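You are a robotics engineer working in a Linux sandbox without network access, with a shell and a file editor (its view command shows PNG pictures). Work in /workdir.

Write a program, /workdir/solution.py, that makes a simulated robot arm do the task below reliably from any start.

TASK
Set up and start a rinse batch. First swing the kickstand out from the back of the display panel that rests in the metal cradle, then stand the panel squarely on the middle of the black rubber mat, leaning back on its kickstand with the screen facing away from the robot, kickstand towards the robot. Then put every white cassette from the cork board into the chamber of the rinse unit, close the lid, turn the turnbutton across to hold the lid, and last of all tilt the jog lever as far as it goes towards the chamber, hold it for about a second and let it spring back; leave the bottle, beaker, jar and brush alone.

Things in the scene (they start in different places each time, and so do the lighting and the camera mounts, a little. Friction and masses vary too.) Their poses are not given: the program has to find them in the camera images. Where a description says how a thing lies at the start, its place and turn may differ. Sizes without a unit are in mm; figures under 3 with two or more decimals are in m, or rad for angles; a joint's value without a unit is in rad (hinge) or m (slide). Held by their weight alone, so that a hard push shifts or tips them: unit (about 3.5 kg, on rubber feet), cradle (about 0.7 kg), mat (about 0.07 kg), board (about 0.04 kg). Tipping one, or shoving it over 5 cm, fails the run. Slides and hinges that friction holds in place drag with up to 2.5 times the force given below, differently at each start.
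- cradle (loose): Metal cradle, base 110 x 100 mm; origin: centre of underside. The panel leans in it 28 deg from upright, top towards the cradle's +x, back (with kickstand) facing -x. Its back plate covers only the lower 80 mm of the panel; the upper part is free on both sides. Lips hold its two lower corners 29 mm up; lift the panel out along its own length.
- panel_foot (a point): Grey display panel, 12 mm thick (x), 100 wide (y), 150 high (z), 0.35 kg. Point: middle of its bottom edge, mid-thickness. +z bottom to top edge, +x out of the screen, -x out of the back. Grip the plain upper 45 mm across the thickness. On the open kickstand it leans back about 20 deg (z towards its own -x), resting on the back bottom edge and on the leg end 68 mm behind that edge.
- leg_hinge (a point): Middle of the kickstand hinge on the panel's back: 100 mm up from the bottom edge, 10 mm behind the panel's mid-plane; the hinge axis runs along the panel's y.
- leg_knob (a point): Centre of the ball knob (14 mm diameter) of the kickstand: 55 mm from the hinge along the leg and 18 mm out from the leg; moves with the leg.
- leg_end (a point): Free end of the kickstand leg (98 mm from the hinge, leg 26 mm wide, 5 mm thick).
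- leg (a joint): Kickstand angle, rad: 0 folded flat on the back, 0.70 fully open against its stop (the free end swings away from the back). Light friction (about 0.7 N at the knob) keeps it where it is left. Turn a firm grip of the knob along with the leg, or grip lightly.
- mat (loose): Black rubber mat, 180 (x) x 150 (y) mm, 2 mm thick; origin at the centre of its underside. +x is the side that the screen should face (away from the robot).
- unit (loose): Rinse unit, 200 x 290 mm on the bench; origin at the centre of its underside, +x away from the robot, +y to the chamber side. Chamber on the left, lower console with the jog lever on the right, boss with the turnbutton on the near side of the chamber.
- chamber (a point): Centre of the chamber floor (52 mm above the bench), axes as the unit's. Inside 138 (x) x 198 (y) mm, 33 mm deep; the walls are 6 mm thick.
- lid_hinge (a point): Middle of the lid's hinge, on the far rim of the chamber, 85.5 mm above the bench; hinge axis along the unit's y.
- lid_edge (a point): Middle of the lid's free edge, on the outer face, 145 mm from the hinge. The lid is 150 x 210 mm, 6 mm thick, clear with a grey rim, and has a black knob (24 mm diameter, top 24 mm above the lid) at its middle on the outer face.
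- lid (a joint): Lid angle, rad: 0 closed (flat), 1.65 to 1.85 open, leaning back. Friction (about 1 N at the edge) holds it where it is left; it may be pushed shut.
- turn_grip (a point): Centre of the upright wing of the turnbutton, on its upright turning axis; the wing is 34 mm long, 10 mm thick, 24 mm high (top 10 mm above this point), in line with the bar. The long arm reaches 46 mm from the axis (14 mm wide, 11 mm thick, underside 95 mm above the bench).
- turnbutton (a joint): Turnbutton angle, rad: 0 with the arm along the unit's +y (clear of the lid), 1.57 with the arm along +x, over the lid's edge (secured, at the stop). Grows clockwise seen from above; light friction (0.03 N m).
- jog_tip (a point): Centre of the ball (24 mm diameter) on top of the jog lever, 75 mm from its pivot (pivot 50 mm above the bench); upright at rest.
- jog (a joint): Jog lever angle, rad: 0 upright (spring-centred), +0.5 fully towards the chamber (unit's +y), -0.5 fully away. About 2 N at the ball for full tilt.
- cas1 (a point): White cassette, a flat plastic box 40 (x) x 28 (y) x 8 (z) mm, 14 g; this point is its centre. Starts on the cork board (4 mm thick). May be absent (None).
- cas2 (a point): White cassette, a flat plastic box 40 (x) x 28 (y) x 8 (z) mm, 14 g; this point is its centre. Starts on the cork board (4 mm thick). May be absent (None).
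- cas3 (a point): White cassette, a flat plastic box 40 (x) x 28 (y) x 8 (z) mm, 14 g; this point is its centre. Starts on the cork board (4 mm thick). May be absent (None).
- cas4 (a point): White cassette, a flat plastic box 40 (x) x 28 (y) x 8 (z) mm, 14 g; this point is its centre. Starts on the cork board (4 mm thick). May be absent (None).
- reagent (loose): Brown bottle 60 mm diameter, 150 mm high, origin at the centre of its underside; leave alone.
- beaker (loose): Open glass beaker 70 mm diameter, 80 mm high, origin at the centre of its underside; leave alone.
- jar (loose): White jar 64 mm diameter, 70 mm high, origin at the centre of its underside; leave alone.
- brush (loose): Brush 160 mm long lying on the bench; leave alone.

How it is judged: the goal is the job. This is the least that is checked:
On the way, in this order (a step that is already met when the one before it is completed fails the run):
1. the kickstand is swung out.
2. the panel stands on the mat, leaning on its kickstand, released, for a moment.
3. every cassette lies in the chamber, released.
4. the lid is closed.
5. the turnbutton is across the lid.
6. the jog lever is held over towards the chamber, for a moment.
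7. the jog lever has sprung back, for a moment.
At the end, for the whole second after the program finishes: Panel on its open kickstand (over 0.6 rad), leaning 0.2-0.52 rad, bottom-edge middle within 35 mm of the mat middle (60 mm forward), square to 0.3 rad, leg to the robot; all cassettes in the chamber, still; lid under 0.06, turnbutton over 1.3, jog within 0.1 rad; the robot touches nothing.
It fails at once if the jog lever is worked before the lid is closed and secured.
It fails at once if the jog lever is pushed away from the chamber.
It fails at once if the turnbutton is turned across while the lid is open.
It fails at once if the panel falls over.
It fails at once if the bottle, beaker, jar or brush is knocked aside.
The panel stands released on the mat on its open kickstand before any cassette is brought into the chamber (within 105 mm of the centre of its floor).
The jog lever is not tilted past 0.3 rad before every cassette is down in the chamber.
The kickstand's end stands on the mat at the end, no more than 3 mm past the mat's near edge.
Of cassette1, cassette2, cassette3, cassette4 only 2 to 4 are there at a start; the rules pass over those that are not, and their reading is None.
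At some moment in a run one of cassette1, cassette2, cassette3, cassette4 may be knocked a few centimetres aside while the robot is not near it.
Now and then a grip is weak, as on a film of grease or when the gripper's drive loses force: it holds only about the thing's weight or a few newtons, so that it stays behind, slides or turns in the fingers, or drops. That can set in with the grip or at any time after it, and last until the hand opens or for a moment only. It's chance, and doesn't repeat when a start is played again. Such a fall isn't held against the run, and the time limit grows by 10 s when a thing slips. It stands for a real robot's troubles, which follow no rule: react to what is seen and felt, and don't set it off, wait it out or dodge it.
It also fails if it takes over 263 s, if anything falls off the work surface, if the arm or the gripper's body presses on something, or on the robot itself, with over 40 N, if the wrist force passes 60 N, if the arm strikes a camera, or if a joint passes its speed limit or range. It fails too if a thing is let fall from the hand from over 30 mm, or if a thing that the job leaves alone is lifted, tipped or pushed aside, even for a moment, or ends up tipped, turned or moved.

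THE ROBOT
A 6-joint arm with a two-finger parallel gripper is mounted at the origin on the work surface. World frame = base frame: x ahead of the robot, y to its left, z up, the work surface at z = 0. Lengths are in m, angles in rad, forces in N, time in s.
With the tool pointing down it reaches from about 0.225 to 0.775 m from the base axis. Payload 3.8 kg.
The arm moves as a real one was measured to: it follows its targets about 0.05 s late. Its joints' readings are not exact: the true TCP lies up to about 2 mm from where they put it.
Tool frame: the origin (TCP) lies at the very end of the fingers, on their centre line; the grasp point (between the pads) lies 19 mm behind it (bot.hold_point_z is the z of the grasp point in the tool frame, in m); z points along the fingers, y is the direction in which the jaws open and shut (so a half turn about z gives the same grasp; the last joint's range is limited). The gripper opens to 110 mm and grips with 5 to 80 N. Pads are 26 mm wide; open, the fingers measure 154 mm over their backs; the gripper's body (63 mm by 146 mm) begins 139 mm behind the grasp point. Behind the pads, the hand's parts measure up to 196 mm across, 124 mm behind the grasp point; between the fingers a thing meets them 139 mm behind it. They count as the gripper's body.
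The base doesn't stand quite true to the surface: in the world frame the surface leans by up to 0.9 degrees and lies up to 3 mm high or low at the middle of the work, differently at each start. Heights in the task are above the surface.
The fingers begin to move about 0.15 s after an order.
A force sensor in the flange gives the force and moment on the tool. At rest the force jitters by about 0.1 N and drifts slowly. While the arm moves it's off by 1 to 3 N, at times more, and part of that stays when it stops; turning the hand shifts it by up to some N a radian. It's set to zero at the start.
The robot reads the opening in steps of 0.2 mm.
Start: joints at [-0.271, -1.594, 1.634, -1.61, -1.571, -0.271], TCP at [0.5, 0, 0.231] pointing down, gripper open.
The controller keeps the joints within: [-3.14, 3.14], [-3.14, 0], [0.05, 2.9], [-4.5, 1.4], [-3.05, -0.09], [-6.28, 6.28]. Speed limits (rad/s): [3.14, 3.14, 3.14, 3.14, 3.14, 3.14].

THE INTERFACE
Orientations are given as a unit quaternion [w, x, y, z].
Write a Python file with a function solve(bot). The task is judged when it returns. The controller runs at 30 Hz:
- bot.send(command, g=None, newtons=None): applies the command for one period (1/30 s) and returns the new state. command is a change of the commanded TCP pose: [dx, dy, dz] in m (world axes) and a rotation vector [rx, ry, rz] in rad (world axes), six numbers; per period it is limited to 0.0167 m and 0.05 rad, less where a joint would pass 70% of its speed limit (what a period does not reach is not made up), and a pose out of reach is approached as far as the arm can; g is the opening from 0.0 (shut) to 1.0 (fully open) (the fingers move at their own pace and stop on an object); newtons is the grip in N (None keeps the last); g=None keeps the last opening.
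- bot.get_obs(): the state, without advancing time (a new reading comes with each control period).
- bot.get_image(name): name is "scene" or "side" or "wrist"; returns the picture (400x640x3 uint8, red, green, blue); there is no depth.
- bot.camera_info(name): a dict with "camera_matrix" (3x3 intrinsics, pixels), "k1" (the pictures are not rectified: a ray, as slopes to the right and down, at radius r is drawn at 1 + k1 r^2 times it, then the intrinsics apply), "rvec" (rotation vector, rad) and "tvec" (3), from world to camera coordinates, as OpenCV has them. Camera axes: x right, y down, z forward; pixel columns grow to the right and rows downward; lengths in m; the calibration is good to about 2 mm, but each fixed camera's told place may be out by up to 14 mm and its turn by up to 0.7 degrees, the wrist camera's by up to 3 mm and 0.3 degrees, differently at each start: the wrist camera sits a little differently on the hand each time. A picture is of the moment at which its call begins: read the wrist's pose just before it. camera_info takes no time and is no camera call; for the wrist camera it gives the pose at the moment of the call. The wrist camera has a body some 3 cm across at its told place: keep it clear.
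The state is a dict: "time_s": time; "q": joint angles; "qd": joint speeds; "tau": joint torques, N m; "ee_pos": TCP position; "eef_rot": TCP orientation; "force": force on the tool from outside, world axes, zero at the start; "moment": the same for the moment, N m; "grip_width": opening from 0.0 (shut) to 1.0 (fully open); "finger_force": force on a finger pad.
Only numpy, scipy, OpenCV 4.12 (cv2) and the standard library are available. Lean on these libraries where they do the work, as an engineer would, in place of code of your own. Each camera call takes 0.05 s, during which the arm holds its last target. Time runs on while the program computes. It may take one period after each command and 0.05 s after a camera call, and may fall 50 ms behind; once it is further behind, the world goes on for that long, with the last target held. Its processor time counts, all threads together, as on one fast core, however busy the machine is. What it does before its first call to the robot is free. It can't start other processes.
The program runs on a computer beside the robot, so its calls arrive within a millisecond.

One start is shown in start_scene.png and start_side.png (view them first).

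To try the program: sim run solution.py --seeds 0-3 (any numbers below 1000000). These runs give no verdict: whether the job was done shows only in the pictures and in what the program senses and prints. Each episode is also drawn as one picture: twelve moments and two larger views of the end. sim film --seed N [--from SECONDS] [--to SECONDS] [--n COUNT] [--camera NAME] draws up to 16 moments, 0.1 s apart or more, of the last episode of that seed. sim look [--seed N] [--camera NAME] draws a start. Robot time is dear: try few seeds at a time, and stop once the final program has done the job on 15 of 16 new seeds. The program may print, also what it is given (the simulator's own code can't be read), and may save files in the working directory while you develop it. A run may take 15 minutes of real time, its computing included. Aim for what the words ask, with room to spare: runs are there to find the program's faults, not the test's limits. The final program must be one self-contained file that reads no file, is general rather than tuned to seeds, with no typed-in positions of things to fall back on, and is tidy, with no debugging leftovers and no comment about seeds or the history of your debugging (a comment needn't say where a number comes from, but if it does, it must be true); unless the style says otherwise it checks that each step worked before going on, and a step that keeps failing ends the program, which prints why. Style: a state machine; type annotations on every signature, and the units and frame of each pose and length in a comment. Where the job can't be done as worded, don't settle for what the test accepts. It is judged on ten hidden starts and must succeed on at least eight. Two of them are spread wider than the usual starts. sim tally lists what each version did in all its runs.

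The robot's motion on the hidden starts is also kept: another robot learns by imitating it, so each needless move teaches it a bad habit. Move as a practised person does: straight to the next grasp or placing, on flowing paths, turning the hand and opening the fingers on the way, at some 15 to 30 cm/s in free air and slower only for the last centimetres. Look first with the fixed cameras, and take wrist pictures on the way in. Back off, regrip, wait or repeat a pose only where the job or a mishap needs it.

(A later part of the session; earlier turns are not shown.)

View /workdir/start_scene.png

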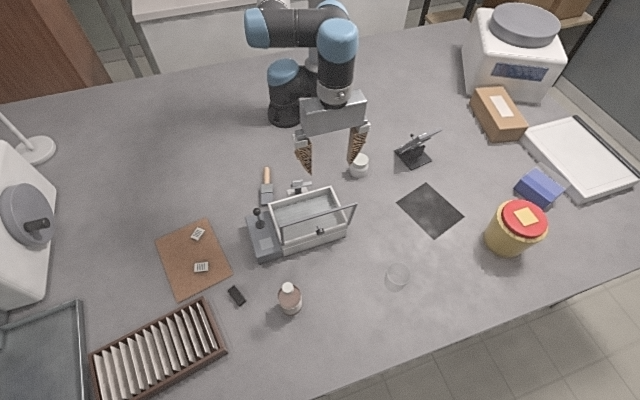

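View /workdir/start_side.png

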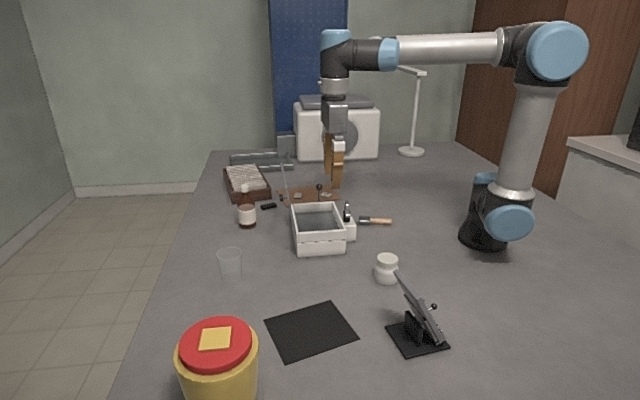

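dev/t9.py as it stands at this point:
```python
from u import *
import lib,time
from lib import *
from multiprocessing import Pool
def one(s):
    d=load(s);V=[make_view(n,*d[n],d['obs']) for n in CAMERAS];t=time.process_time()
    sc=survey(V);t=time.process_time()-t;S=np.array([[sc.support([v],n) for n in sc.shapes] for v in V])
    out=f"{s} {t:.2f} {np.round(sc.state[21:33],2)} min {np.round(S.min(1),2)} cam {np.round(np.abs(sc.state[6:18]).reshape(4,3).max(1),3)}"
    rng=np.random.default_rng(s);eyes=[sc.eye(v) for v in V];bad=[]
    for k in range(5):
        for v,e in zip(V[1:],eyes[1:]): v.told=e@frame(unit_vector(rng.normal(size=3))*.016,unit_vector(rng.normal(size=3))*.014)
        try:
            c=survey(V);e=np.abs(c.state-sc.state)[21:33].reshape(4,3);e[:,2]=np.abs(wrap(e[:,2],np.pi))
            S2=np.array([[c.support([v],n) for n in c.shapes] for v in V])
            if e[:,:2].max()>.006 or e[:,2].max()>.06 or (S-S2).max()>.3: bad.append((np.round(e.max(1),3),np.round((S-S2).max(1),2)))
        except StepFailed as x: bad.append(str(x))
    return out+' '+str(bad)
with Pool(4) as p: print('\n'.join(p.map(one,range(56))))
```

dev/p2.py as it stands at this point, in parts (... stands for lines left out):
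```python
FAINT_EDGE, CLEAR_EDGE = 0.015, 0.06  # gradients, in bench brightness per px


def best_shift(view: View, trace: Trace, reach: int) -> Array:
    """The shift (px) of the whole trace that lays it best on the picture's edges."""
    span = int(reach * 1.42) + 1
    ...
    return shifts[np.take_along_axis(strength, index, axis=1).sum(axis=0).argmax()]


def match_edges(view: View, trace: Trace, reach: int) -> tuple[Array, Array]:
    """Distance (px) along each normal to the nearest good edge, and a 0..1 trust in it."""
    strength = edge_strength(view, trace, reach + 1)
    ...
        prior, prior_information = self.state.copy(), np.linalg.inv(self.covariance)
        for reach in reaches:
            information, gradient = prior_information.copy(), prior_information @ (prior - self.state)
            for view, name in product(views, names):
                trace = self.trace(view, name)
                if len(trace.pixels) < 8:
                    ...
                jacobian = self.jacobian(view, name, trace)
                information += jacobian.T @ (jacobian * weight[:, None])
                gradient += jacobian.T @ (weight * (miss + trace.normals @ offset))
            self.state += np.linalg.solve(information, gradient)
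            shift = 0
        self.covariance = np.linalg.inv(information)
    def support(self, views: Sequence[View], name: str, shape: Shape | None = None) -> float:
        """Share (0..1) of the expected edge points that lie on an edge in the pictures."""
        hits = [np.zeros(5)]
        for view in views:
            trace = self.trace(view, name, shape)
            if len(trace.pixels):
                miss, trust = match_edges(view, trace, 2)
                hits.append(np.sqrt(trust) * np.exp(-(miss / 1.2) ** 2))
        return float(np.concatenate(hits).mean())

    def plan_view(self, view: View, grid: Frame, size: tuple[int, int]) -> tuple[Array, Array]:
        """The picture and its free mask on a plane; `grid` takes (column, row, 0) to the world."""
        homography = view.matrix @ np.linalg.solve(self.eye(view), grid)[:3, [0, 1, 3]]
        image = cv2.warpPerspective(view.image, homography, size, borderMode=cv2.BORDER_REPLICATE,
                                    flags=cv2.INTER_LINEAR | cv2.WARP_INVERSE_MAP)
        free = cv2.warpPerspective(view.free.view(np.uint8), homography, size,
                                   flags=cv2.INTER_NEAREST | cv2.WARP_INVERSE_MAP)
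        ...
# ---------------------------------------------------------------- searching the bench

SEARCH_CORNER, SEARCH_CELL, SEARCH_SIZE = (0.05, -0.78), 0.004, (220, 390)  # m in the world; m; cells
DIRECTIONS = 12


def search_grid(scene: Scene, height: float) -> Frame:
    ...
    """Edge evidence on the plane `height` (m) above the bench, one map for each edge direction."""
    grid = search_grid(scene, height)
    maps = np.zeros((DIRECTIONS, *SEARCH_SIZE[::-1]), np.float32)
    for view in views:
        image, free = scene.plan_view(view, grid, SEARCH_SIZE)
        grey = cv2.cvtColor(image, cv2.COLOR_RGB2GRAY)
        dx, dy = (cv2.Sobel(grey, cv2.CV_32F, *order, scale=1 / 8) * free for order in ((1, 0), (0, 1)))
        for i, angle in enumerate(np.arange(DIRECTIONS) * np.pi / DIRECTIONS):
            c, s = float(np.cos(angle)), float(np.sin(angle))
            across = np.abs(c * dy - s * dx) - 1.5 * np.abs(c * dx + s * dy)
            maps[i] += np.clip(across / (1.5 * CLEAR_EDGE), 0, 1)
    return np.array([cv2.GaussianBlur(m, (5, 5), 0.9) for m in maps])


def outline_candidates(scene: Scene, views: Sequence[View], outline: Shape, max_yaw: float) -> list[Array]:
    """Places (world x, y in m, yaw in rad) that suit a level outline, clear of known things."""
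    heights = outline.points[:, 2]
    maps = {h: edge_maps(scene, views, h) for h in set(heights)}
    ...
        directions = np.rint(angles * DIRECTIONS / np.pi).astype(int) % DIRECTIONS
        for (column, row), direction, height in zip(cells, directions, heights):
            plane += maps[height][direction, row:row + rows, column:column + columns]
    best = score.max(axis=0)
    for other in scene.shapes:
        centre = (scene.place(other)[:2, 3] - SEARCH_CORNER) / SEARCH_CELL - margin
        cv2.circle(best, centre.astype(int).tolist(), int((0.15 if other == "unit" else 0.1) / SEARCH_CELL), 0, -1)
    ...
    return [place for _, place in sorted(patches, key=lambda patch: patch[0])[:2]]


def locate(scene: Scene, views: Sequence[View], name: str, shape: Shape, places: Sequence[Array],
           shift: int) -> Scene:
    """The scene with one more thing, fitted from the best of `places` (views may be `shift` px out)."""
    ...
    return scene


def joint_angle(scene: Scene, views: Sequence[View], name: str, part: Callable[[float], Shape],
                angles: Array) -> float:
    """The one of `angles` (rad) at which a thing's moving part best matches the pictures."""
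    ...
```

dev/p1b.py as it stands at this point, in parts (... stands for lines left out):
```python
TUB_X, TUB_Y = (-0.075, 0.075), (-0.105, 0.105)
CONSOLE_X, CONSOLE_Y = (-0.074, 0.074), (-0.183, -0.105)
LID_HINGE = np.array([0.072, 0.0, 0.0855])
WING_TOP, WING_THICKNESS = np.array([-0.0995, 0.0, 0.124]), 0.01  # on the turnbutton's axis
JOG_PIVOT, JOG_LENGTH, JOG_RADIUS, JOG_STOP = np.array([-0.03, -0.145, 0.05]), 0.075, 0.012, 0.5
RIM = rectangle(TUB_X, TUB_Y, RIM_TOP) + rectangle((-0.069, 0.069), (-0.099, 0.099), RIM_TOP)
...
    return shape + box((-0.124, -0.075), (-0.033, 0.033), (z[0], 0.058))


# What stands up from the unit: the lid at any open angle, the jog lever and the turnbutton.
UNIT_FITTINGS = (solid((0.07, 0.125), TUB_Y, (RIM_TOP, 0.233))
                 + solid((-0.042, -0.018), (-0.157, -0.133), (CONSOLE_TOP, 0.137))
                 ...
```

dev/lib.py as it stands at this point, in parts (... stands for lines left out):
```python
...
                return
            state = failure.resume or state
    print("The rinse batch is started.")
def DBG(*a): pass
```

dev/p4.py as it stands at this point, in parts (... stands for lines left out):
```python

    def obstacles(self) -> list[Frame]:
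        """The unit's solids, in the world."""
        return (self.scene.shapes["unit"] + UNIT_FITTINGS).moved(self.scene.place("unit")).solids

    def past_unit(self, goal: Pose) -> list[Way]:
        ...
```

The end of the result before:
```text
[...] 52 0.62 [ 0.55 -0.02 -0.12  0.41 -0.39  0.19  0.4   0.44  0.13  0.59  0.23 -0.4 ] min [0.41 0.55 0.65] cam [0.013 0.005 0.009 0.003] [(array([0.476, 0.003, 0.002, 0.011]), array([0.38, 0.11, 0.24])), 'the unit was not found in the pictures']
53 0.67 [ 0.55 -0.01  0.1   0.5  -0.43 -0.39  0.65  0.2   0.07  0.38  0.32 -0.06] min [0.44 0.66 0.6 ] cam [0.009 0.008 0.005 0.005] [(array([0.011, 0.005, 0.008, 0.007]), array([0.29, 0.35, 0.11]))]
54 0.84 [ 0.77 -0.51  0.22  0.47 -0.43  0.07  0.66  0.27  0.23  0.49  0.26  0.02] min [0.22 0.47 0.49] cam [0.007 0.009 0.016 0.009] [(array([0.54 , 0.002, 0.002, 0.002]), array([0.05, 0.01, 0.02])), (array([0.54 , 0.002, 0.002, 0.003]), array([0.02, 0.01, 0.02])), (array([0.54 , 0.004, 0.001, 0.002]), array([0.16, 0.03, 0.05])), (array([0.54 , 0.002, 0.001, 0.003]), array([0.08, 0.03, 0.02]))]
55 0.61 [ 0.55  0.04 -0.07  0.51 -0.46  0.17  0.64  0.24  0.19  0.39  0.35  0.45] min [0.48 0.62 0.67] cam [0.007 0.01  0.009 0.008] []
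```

```bash
cd /workdir/dev; python3 - <<'E'
s=open('p2.py').read()
a=s.index("def best_shift");b=s.index("def match_edges")
s=s[:a]+'''def best_shift(view: View, traces: Sequence[Trace], reach: int) -> Array:
    """The one shift (px, up to `reach`) that lays all the traces best on the picture's edges."""
    span = int(reach * 1.42) + 1
    shifts = np.mgrid[-reach:reach + 1, -reach:reach + 1].reshape(2, -1)
    score = np.zeros(shifts.shape[1])
    for trace in traces:
        strength = np.tanh(edge_strength(view, trace, span) / (2 * CLEAR_EDGE))
        if reach > 8:  # a large shift is not quite the same all over the picture
            strength = gaussian_filter1d(strength, 1.2, axis=1)
        index = np.rint(trace.normals @ shifts).astype(int) + span
        score += np.take_along_axis(strength, index, axis=1).sum(axis=0) / np.sqrt(len(index))
    return shifts[:, score.argmax()]


'''+s[b:]
a=s.index("            for view, name in product(views, names):");b=s.index("            self.state += np.linalg.solve")
s=s[:a]+'''            for view in views:
                traces = {name: self.trace(view, name) for name in names}
                traces = {name: trace for name, trace in traces.items() if len(trace.pixels) >= 8}
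                offset = best_shift(view, list(traces.values()), shift) if shift and traces else np.zeros(2)
                for name, trace in traces.items():
                    trace.pixels += offset
                    miss, trust = match_edges(view, trace, reach)
                    weight = trust / (1 + (miss / (0.3 * reach)) ** 2) / EDGE_SIGMA ** 2
                    jacobian = self.jacobian(view, name, trace)
                    information += jacobian.T @ (jacobian * weight[:, None])
                    gradient += jacobian.T @ (weight * (miss + trace.normals @ offset))
'''+s[b:]
s=s.replace('''    best = score.max(axis=0)
    for other''','''    row, column = np.indices((rows, columns)) + margin
    radius = np.hypot(SEARCH_CORNER[0] + column * SEARCH_CELL, SEARCH_CORNER[1] + row * SEARCH_CELL)
    best = score.max(axis=0) * ((radius > REACH[0]) & (radius < REACH[1]))
    for other''').replace("DIRECTIONS = 12\n","REACH = (0.22, 0.82)  # m from the base axis\nDIRECTIONS = 12\n").replace("suit a level outline, clear of known things","suit a level outline, in reach and vacant")
a=s.index("def locate(");b=s.index("def joint_angle")
s=s[:a]+'''def locate(scene: Scene, views: Sequence[View], name: str, shape: Shape, places: Sequence[Array]) -> Scene:
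    """The scene with one more thing, fitted from the best of `places` (world x, y in m, yaw in rad)."""
    best_support, best = 0.0, scene
    for place in places:
        trial = scene.copy()
        trial.put(name, shape, place)
        trial.fit(views, [name], shift=3)
        support = trial.support(views, name)
        if support > best_support + 0.05:
            best_support, best = support, trial
    if best_support < 0.3:
        raise StepFailed(f"the {name} was not found in the pictures")
    return best


def survey(views: Sequence[View]) -> Scene:
    """Find the unit, board, mat and cradle; `views` are in the order of CAMERAS."""
    wrist, overhead, side = views
    scene = Scene()
    scene.fit([wrist], ["hand"], shift=5)
    # The told camera places disagree, so things are first found in one picture alone,
    # and the other two pictures are then lined up with all of them at once.
    scene = locate(scene, [overhead], "board", BOARD, board_candidates(scene, overhead))
    scene = locate(scene, [overhead], "unit", UNIT, outline_candidates(scene, [overhead], RIM, 0.8))
    scene = locate(scene, [overhead], "mat", MAT, outline_candidates(scene, [overhead], MAT, 1.2))
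    scene.fit([wrist], list(scene.shapes), shift=28, reaches=(6, 4, 3, 2))
    scene.fit([side], list(scene.shapes), shift=20, reaches=(6, 4, 3, 2))
    loaded_cradle = CRADLE_BASE + CRADLE_SOLIDS + panel_shape(0.0).moved(SEAT)
    scene = locate(scene, views, "cradle", loaded_cradle, outline_candidates(scene, views, cradle_outline(), 1.3))
    scene.covariance = Scene().covariance  # the same pictures once more, all together
    scene.fit([wrist], ["hand"])
    scene.fit(views, list(scene.shapes))
    return scene


'''+s[b:]
s=s.replace("[:4]]","[:3]]")
open('p2.py','w').write(s)
s=open('p1b.py').read()
s=s.replace("# What stands up from","UNIT = unit_shape()\n# What stands up from").replace("-0.0995, 0.0, 0.124","-0.0985, 0.0, 0.124")
open('p1b.py','w').write(s)
E
sed -i 's/(self.scene.shapes\["unit"\] + UNIT_FITTINGS)/(UNIT + UNIT_FITTINGS)/' p4.py
cat p1.py p1b.py p2.py p3.py p4.py > lib.py;echo "def DBG(*a): pass" >> lib.py
sed -i "s/^with Pool.*/with Pool(4) as p: R=p.map(one,range(56));print('\\\\n'.join(r for r in R if not r.endswith('[]') or '-a' in __import__('sys').argv))/" t9.py; OMP_NUM_THREADS=1 python3 t9.py -a
```

```text
0 1.10 [ 0.56  0.03 -0.12  0.41 -0.31  0.18  0.52  0.5  -0.05  0.52  0.35  0.38] min [0.53 0.5  0.61] cam [0.006 0.011 0.005 0.008] [(array([0.001, 0.005, 0.009, 0.015]), array([0.33, 0.01, 0.14])), (array([0.001, 0.005, 0.003, 0.009]), array([0.31, 0.02, 0.01]))]
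1 1.03 [ 0.53 -0.    0.1   0.47 -0.31  0.06  0.49  0.46  0.16  0.52  0.25  0.5 ] min [0.51 0.58 0.59] cam [0.008 0.005 0.004 0.003] []
2 0.82 [ 0.61 -0.07 -0.1   0.43 -0.37 -0.5   0.34  0.27  0.01  0.56  0.17 -0.42] min [0.6  0.7  0.53] cam [0.01  0.011 0.009 0.012] [(array([0.001, 0.008, 0.004, 0.012]), array([ 0.01,  0.01, -0.  ])), (array([0.002, 0.008, 0.006, 0.013]), array([0.01, 0.  , 0.  ]))]
3 0.79 [ 0.55 -0.08  0.02  0.45 -0.39 -0.5   0.51  0.29  0.16  0.69  0.13  0.  ] min [0.44 0.62 0.59] cam [0.016 0.013 0.014 0.008] []
4 1.13 [ 0.61 -0.   -0.1   0.53 -0.3  -0.21  0.49  0.39  0.14  0.51  0.21  0.39] min [0.54 0.6  0.59] cam [0.006 0.008 0.007 0.006] [(array([0.005, 0.003, 0.001, 0.002]), array([0.4 , 0.03, 0.03]))]
5 1.11 [ 0.6  -0.03 -0.06  0.47 -0.44  0.15  0.67  0.21  0.04  0.48  0.29 -0.27] min [0.45 0.66 0.65] cam [0.004 0.011 0.007 0.007] []
6 0.92 [ 0.58  0.05 -0.03  0.41 -0.31  0.22  0.65  0.27  0.29  0.46  0.3  -0.03] min [0.58 0.57 0.58] cam [0.009 0.01  0.011 0.007] []
7 0.73 [ 0.59  0.04 -0.06  0.5  -0.3  -0.35  0.32  0.3   0.06  0.56  0.28  0.7 ] min [0.58 0.64 0.58] cam [0.009 0.006 0.01  0.009] [(array([0.005, 0.014, 0.004, 0.011]), array([0.25, 0.06, 0.05])), (array([0.005, 0.003, 0.008, 0.02 ]), array([0.26, 0.16, 0.11])), (array([0.001, 0.006, 0.001, 0.004]), array([0.08, 0.06, 0.13]))]
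8 1.18 [ 0.52 -0.09  0.07  0.44 -0.42 -0.12  0.59  0.27  0.05  0.39  0.31  0.45] min [0.48 0.53 0.52] cam [0.009 0.006 0.011 0.004] []
9 1.14 [ 0.62 -0.02  0.06  0.53 -0.39  0.04  0.62  0.28 -0.03  0.4   0.27 -0.04] min [0.64 0.57 0.63] cam [0.009 0.006 0.012 0.013] []
10 1.22 [ 0.55 -0.01 -0.09  0.46 -0.36  0.01  0.45  0.3   0.08  0.66  0.21  0.23] min [0.54 0.61 0.59] cam [0.004 0.011 0.013 0.009] [(array([0.005, 0.006, 0.007, 0.016]), array([0.36, 0.05, 0.12])), (array([0.002, 0.007, 0.006, 0.011]), array([0.09, 0.13, 0.08]))]
11 1.09 [ 0.59 -0.05 -0.11  0.39 -0.35  0.28  0.5   0.17  0.15  0.37  0.38 -0.24] min [0.52 0.64 0.57] cam [0.004 0.012 0.009 0.009] []
12 1.19 [ 0.6  -0.06 -0.08  0.43 -0.37  0.12  0.35  0.28  0.17  0.56  0.34  0.46] min [0.59 0.65 0.48] cam [0.007 0.007 0.012 0.01 ] [(array([0.008, 0.008, 0.005, 0.008]), array([0.31, 0.03, 0.01]))]
13 1.10 [ 0.55 -0.13 -0.08  0.42 -0.44 -0.52  0.47  0.48  0.27  0.68  0.17 -0.31] min [0.45 0.55 0.47] cam [0.006 0.003 0.01  0.013] [(array([0.009, 0.006, 0.003, 0.004]), array([0.  , 0.05, 0.  ]))]
14 0.83 [ 0.57  0.02  0.08  0.49 -0.32  0.16  0.61  0.3  -0.03  0.53  0.47  0.09] min [0.63 0.55 0.61] cam [0.007 0.011 0.008 0.009] []
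15 0.74 [ 0.57 -0.07 -0.11  0.41 -0.39 -0.36  0.52  0.23  0.29  0.42  0.47  0.22] min [0.53 0.62 0.58] cam [0.003 0.006 0.007 0.011] [(array([0.006, 0.006, 0.005, 0.01 ]), array([ 0.19, -0.  ,  0.15])), (array([0.009, 0.013, 0.007, 0.019]), array([0.16, 0.01, 0.15]))]
16 0.73 [ 0.56 -0.13 -0.03  0.5  -0.44  0.14  0.49  0.31  0.23  0.67  0.14 -0.12] min [0.31 0.6  0.48] cam [0.02  0.006 0.01  0.002] [(array([0.01 , 0.009, 0.007, 0.006]), array([0.39, 0.02, 0.02])), (array([0.004, 0.01 , 0.003, 0.007]), array([-0.01,  0.07, -0.  ]))]
17 0.92 [ 0.58  0.02 -0.03  0.44 -0.37 -0.16  0.65  0.27  0.19  0.42  0.3  -0.09] min [0.53 0.64 0.64] cam [0.007 0.01  0.009 0.006] [(array([0.006, 0.009, 0.001, 0.002]), array([0.45, 0.08, 0.03]))]
18 0.93 [ 0.59  0.02 -0.11  0.45 -0.29  0.06  0.48  0.22  0.24  0.47  0.37  0.38] min [0.52 0.56 0.53] cam [0.011 0.005 0.006 0.01 ] [(array([0.003, 0.006, 0.002, 0.005]), array([ 0.25, -0.01, -0.  ])), (array([0.006, 0.006, 0.003, 0.003]), array([ 0.12,  0.02, -0.  ]))]
19 0.76 [ 0.54  0.01 -0.11  0.57 -0.32  0.17  0.51  0.22  0.12  0.46  0.48  0.05] min [0.54 0.66 0.56] cam [0.008 0.009 0.003 0.011] [(array([0.004, 0.006, 0.001, 0.002]), array([0.02, 0.1 , 0.  ]))]
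20 1.01 [ 0.58  0.03  0.    0.51 -0.3   0.15  0.65  0.27  0.05  0.47  0.32  0.11] min [0.5  0.56 0.58] cam [0.01  0.007 0.003 0.009] []
21 0.75 [ 0.57 -0.09 -0.1   0.44 -0.44 -0.44  0.63  0.18  0.22  0.4   0.41  0.31] min [0.6  0.62 0.62] cam [0.006 0.006 0.007 0.006] [(array([0.005, 0.006, 0.003, 0.002]), array([0.21, 0.05, 0.14])), (array([0.   , 0.007, 0.   , 0.001]), array([0.04, 0.01, 0.02]))]
22 1.00 [ 0.53  0.08  0.04  0.51 -0.28  0.37  0.64  0.29 -0.03  0.42  0.37  0.05] min [0.56 0.64 0.58] cam [0.014 0.006 0.003 0.008] [(array([0.006, 0.008, 0.006, 0.009]), array([0.35, 0.04, 0.12])), (array([0.006, 0.007, 0.005, 0.004]), array([0.29, 0.02, 0.07]))]
23 0.72 [ 0.6   0.05 -0.09  0.44 -0.23 -0.19  0.37  0.41  0.09  0.51  0.28  0.19] min [0.55 0.63 0.56] cam [0.01  0.006 0.008 0.013] []
24 0.86 [ 0.52  0.07 -0.    0.53 -0.29  0.53  0.35  0.37  0.11  0.55  0.31 -0.12] min [0.49 0.62 0.62] cam [0.01  0.003 0.004 0.005] []
25 0.72 [ 0.55 -0.07 -0.03  0.41 -0.36 -0.54  0.37  0.41  0.3   0.51  0.3   0.63] min [0.54 0.64 0.59] cam [0.007 0.004 0.014 0.009] [(array([0.006, 0.002, 0.003, 0.008]), array([0.05, 0.01, 0.12])), (array([0.006, 0.005, 0.004, 0.008]), array([0.01, 0.01, 0.  ]))]
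26 0.79 [ 0.58 -0.11  0.05  0.45 -0.41 -0.48  0.6   0.11  0.08  0.46  0.4  -0.02] min [0.37 0.64 0.57] cam [0.012 0.009 0.003 0.01 ] [(array([0.006, 0.009, 0.002, 0.006]), array([0.06, 0.02, 0.02])), (array([0.006, 0.009, 0.003, 0.005]), array([0.01, 0.01, 0.11])), (array([0.007, 0.009, 0.002, 0.005]), array([0.04, 0.02, 0.03]))]
27 0.73 [ 0.59  0.01 -0.04  0.47 -0.4   0.32  0.49  0.47  0.02  0.63  0.22 -0.28] min [0.6  0.65 0.71] cam [0.009 0.005 0.009 0.005] []
28 0.86 [ 0.53 -0.02 -0.11  0.51 -0.37  0.15  0.51  0.4   0.27  0.65  0.21  0.59] min [0.6  0.67 0.37] cam [0.009 0.009 0.009 0.005] [(array([0.   , 0.007, 0.001, 0.002]), array([0.11, 0.12, 0.09]))]
29 0.74 [ 0.52 -0.06 -0.06  0.41 -0.4  -0.42  0.4   0.43  0.19  0.46  0.17  0.34] min [0.58 0.61 0.58] cam [0.007 0.006 0.011 0.008] [(array([0.005, 0.005, 0.001, 0.003]), array([0.33, 0.16, 0.06]))]
30 0.74 [ 0.59 -0.05  0.02  0.42 -0.33 -0.22  0.55  0.15  0.21  0.51  0.3  -0.1 ] min [0.49 0.64 0.48] cam [0.012 0.006 0.01  0.005] [(array([0.001, 0.006, 0.003, 0.001]), array([0.09, 0.01, 0.07])), (array([0.007, 0.008, 0.003, 0.003]), array([0.17, 0.09, 0.04]))]
31 0.72 [ 0.59 -0.03 -0.01  0.43 -0.37  0.32  0.34  0.39  0.34  0.54  0.28  0.55] min [0.43 0.64 0.61] cam [0.004 0.007 0.012 0.007] [(array([0.007, 0.007, 0.001, 0.003]), array([0.2 , 0.11, 0.06]))]
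32 0.92 [ 0.56  0.01 -0.05  0.47 -0.39  0.25  0.62  0.25  0.16  0.5   0.46  0.58] min [0.48 0.37 0.58] cam [0.008 0.011 0.005 0.005] []
33 1.00 [ 0.55 -0.15 -0.07  0.36 -0.42 -0.32  0.53  0.36 -0.03  0.55  0.21  0.46] min [0.59 0.62 0.59] cam [0.003 0.006 0.009 0.004] [(array([0.006, 0.006, 0.001, 0.001]), array([0.33, 0.06, 0.09])), (array([0.006, 0.007, 0.001, 0.   ]), array([0.36, 0.03, 0.  ])), (array([0.006, 0.007, 0.001, 0.001]), array([0.19, 0.1 , 0.2 ]))]
34 1.09 [ 0.53  0.03  0.03  0.46 -0.44  0.09  0.64  0.26  0.22  0.46  0.29  0.13] min [0.52 0.59 0.56] cam [0.004 0.007 0.011 0.012] []
35 0.74 [ 0.56  0.02  0.1   0.49 -0.33 -0.1   0.57  0.28  0.01  0.4   0.3   0.12] min [0.55 0.57 0.63] cam [0.007 0.004 0.013 0.004] [(array([0.001, 0.007, 0.003, 0.004]), array([ 0.08,  0.03, -0.  ]))]
36 0.73 [ 0.58 -0.09 -0.02  0.41 -0.42  0.12  0.34  0.26  0.11  0.58  0.14  0.15] min [0.56 0.65 0.62] cam [0.007 0.006 0.009 0.012] []
37 0.73 [ 0.52 -0.08  0.05  0.45 -0.41  0.01  0.37  0.29  0.23  0.6   0.16 -0.45] min [0.53 0.72 0.56] cam [0.01  0.011 0.014 0.009] [(array([0.006, 0.006, 0.008, 0.007]), array([0.3 , 0.09, 0.07]))]
38 1.08 [ 0.53 -0.02  0.02  0.41 -0.35  0.09  0.69  0.19 -0.03  0.54  0.31  0.18] min [0.59 0.61 0.63] cam [0.009 0.004 0.006 0.006] []
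39 0.72 [ 0.59 -0.06 -0.05  0.42 -0.41  0.04  0.65  0.27  0.21  0.39  0.45  0.41] min [0.5  0.62 0.68] cam [0.005 0.006 0.006 0.007] []
40 0.73 [ 0.54  0.04 -0.11  0.51 -0.3   0.16  0.55  0.22 -0.01  0.49  0.43  0.43] min [0.51 0.57 0.51] cam [0.016 0.005 0.015 0.007] []
41 0.77 [ 0.6  -0.09  0.07  0.38 -0.36 -0.12  0.47  0.15  0.29  0.54  0.41  0.31] min [0.56 0.42 0.48] cam [0.006 0.007 0.007 0.011] []
42 0.84 [ 0.57 -0.1   0.04  0.46 -0.42 -0.06  0.49  0.32  0.32  0.58  0.18 -0.15] min [0.53 0.49 0.6 ] cam [0.011 0.009 0.011 0.009] [(array([0.007, 0.008, 0.001, 0.   ]), array([0.16, 0.08, 0.02])), (array([0.006, 0.011, 0.004, 0.006]), array([0.21, 0.04, 0.03])), (array([0.002, 0.007, 0.001, 0.001]), array([0.04, 0.03, 0.01])), (array([0.006, 0.008, 0.002, 0.003]), array([0.17, 0.07, 0.02]))]
43 0.85 [ 0.6   0.07  0.07  0.46 -0.24 -0.22  0.48  0.46  0.3   0.57  0.29 -0.11] min [0.5  0.58 0.58] cam [0.003 0.011 0.009 0.006] []
44 0.73 [ 0.62 -0.05  0.11  0.51 -0.41  0.23  0.38  0.35  0.11  0.68  0.18 -0.23] min [0.51 0.54 0.6 ] cam [0.008 0.004 0.009 0.007] [(array([0.008, 0.021, 0.008, 0.028]), array([0.23, 0.11, 0.33])), (array([0.004, 0.002, 0.007, 0.013]), array([0.08, 0.03, 0.47]))]
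45 0.74 [ 0.59 -0.03  0.07  0.5  -0.34 -0.32  0.48  0.17  0.28  0.4   0.41  0.12] min [0.54 0.65 0.57] cam [0.004 0.011 0.013 0.01 ] [(array([0.006, 0.002, 0.002, 0.01 ]), array([0.2 , 0.03, 0.07]))]
46 0.77 [ 0.52 -0.07  0.03  0.43 -0.38  0.07  0.43  0.33  0.15  0.55  0.19  0.49] min [0.58 0.64 0.66] cam [0.012 0.01  0.006 0.005] [(array([0.006, 0.006, 0.003, 0.002]), array([0.19, 0.05, 0.01]))]
47 0.72 [ 0.55  0.01 -0.1   0.46 -0.34  0.05  0.38  0.25  0.26  0.56  0.31  0.12] min [0.58 0.67 0.61] cam [0.004 0.01  0.016 0.008] []
48 0.76 [ 0.62 -0.07  0.04  0.5  -0.38 -0.21  0.55  0.33 -0.01  0.34  0.39  0.48] min [0.5  0.5  0.46] cam [0.007 0.014 0.01  0.003] []
49 1.01 [ 0.56  0.09  0.03  0.58 -0.3   0.47  0.49  0.46  0.2   0.5   0.3   0.52] min [0.5  0.66 0.63] cam [0.009 0.005 0.004 0.006] [(array([0.001, 0.007, 0.001, 0.001]), array([0.05, 0.02, 0.03])), (array([0.   , 0.007, 0.001, 0.001]), array([0.08, 0.05, 0.04]))]
50 1.00 [ 0.61 -0.03  0.11  0.42 -0.29 -0.37  0.5   0.36  0.1   0.56  0.22  0.21] min [0.54 0.68 0.58] cam [0.012 0.006 0.005 0.012] [(array([0.006, 0.007, 0.002, 0.002]), array([0.3 , 0.06, 0.03]))]
51 0.81 [ 0.57 -0.11 -0.07  0.47 -0.39 -0.18  0.59  0.14  0.27  0.45  0.32  0.07] min [0.44 0.67 0.71] cam [0.006 0.007 0.006 0.008] []
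52 0.73 [ 0.55 -0.02 -0.12  0.41 -0.39  0.18  0.4   0.44  0.13  0.59  0.23 -0.41] min [0.42 0.63 0.63] cam [0.009 0.004 0.011 0.004] [(array([0.008, 0.006, 0.003, 0.003]), array([0.16, 0.04, 0.03])), (array([0.002, 0.007, 0.001, 0.003]), array([0.05, 0.  , 0.01]))]
53 0.75 [ 0.55 -0.01  0.1   0.5  -0.43 -0.39  0.65  0.2   0.07  0.38  0.32 -0.06] min [0.42 0.67 0.61] cam [0.008 0.008 0.004 0.007] [(array([0.006, 0.005, 0.003, 0.003]), array([0.14, 0.04, 0.03]))]
54 0.77 [ 0.55  0.02  0.01  0.47 -0.42  0.07  0.66  0.27  0.23  0.5   0.26  0.02] min [0.47 0.63 0.64] cam [0.003 0.004 0.01  0.009] [(array([0.   , 0.007, 0.002, 0.006]), array([0.01, 0.02, 0.02])), (array([0.009, 0.008, 0.001, 0.001]), array([0.22, 0.15, 0.04])), (array([0.024, 0.005, 0.002, 0.001]), array([0.33, 0.1 , 0.04]))]
55 0.79 [ 0.55  0.04 -0.07  0.51 -0.46  0.17  0.64  0.24  0.19  0.39  0.35  0.45] min [0.49 0.63 0.67] cam [0.005 0.008 0.01  0.008] []
```

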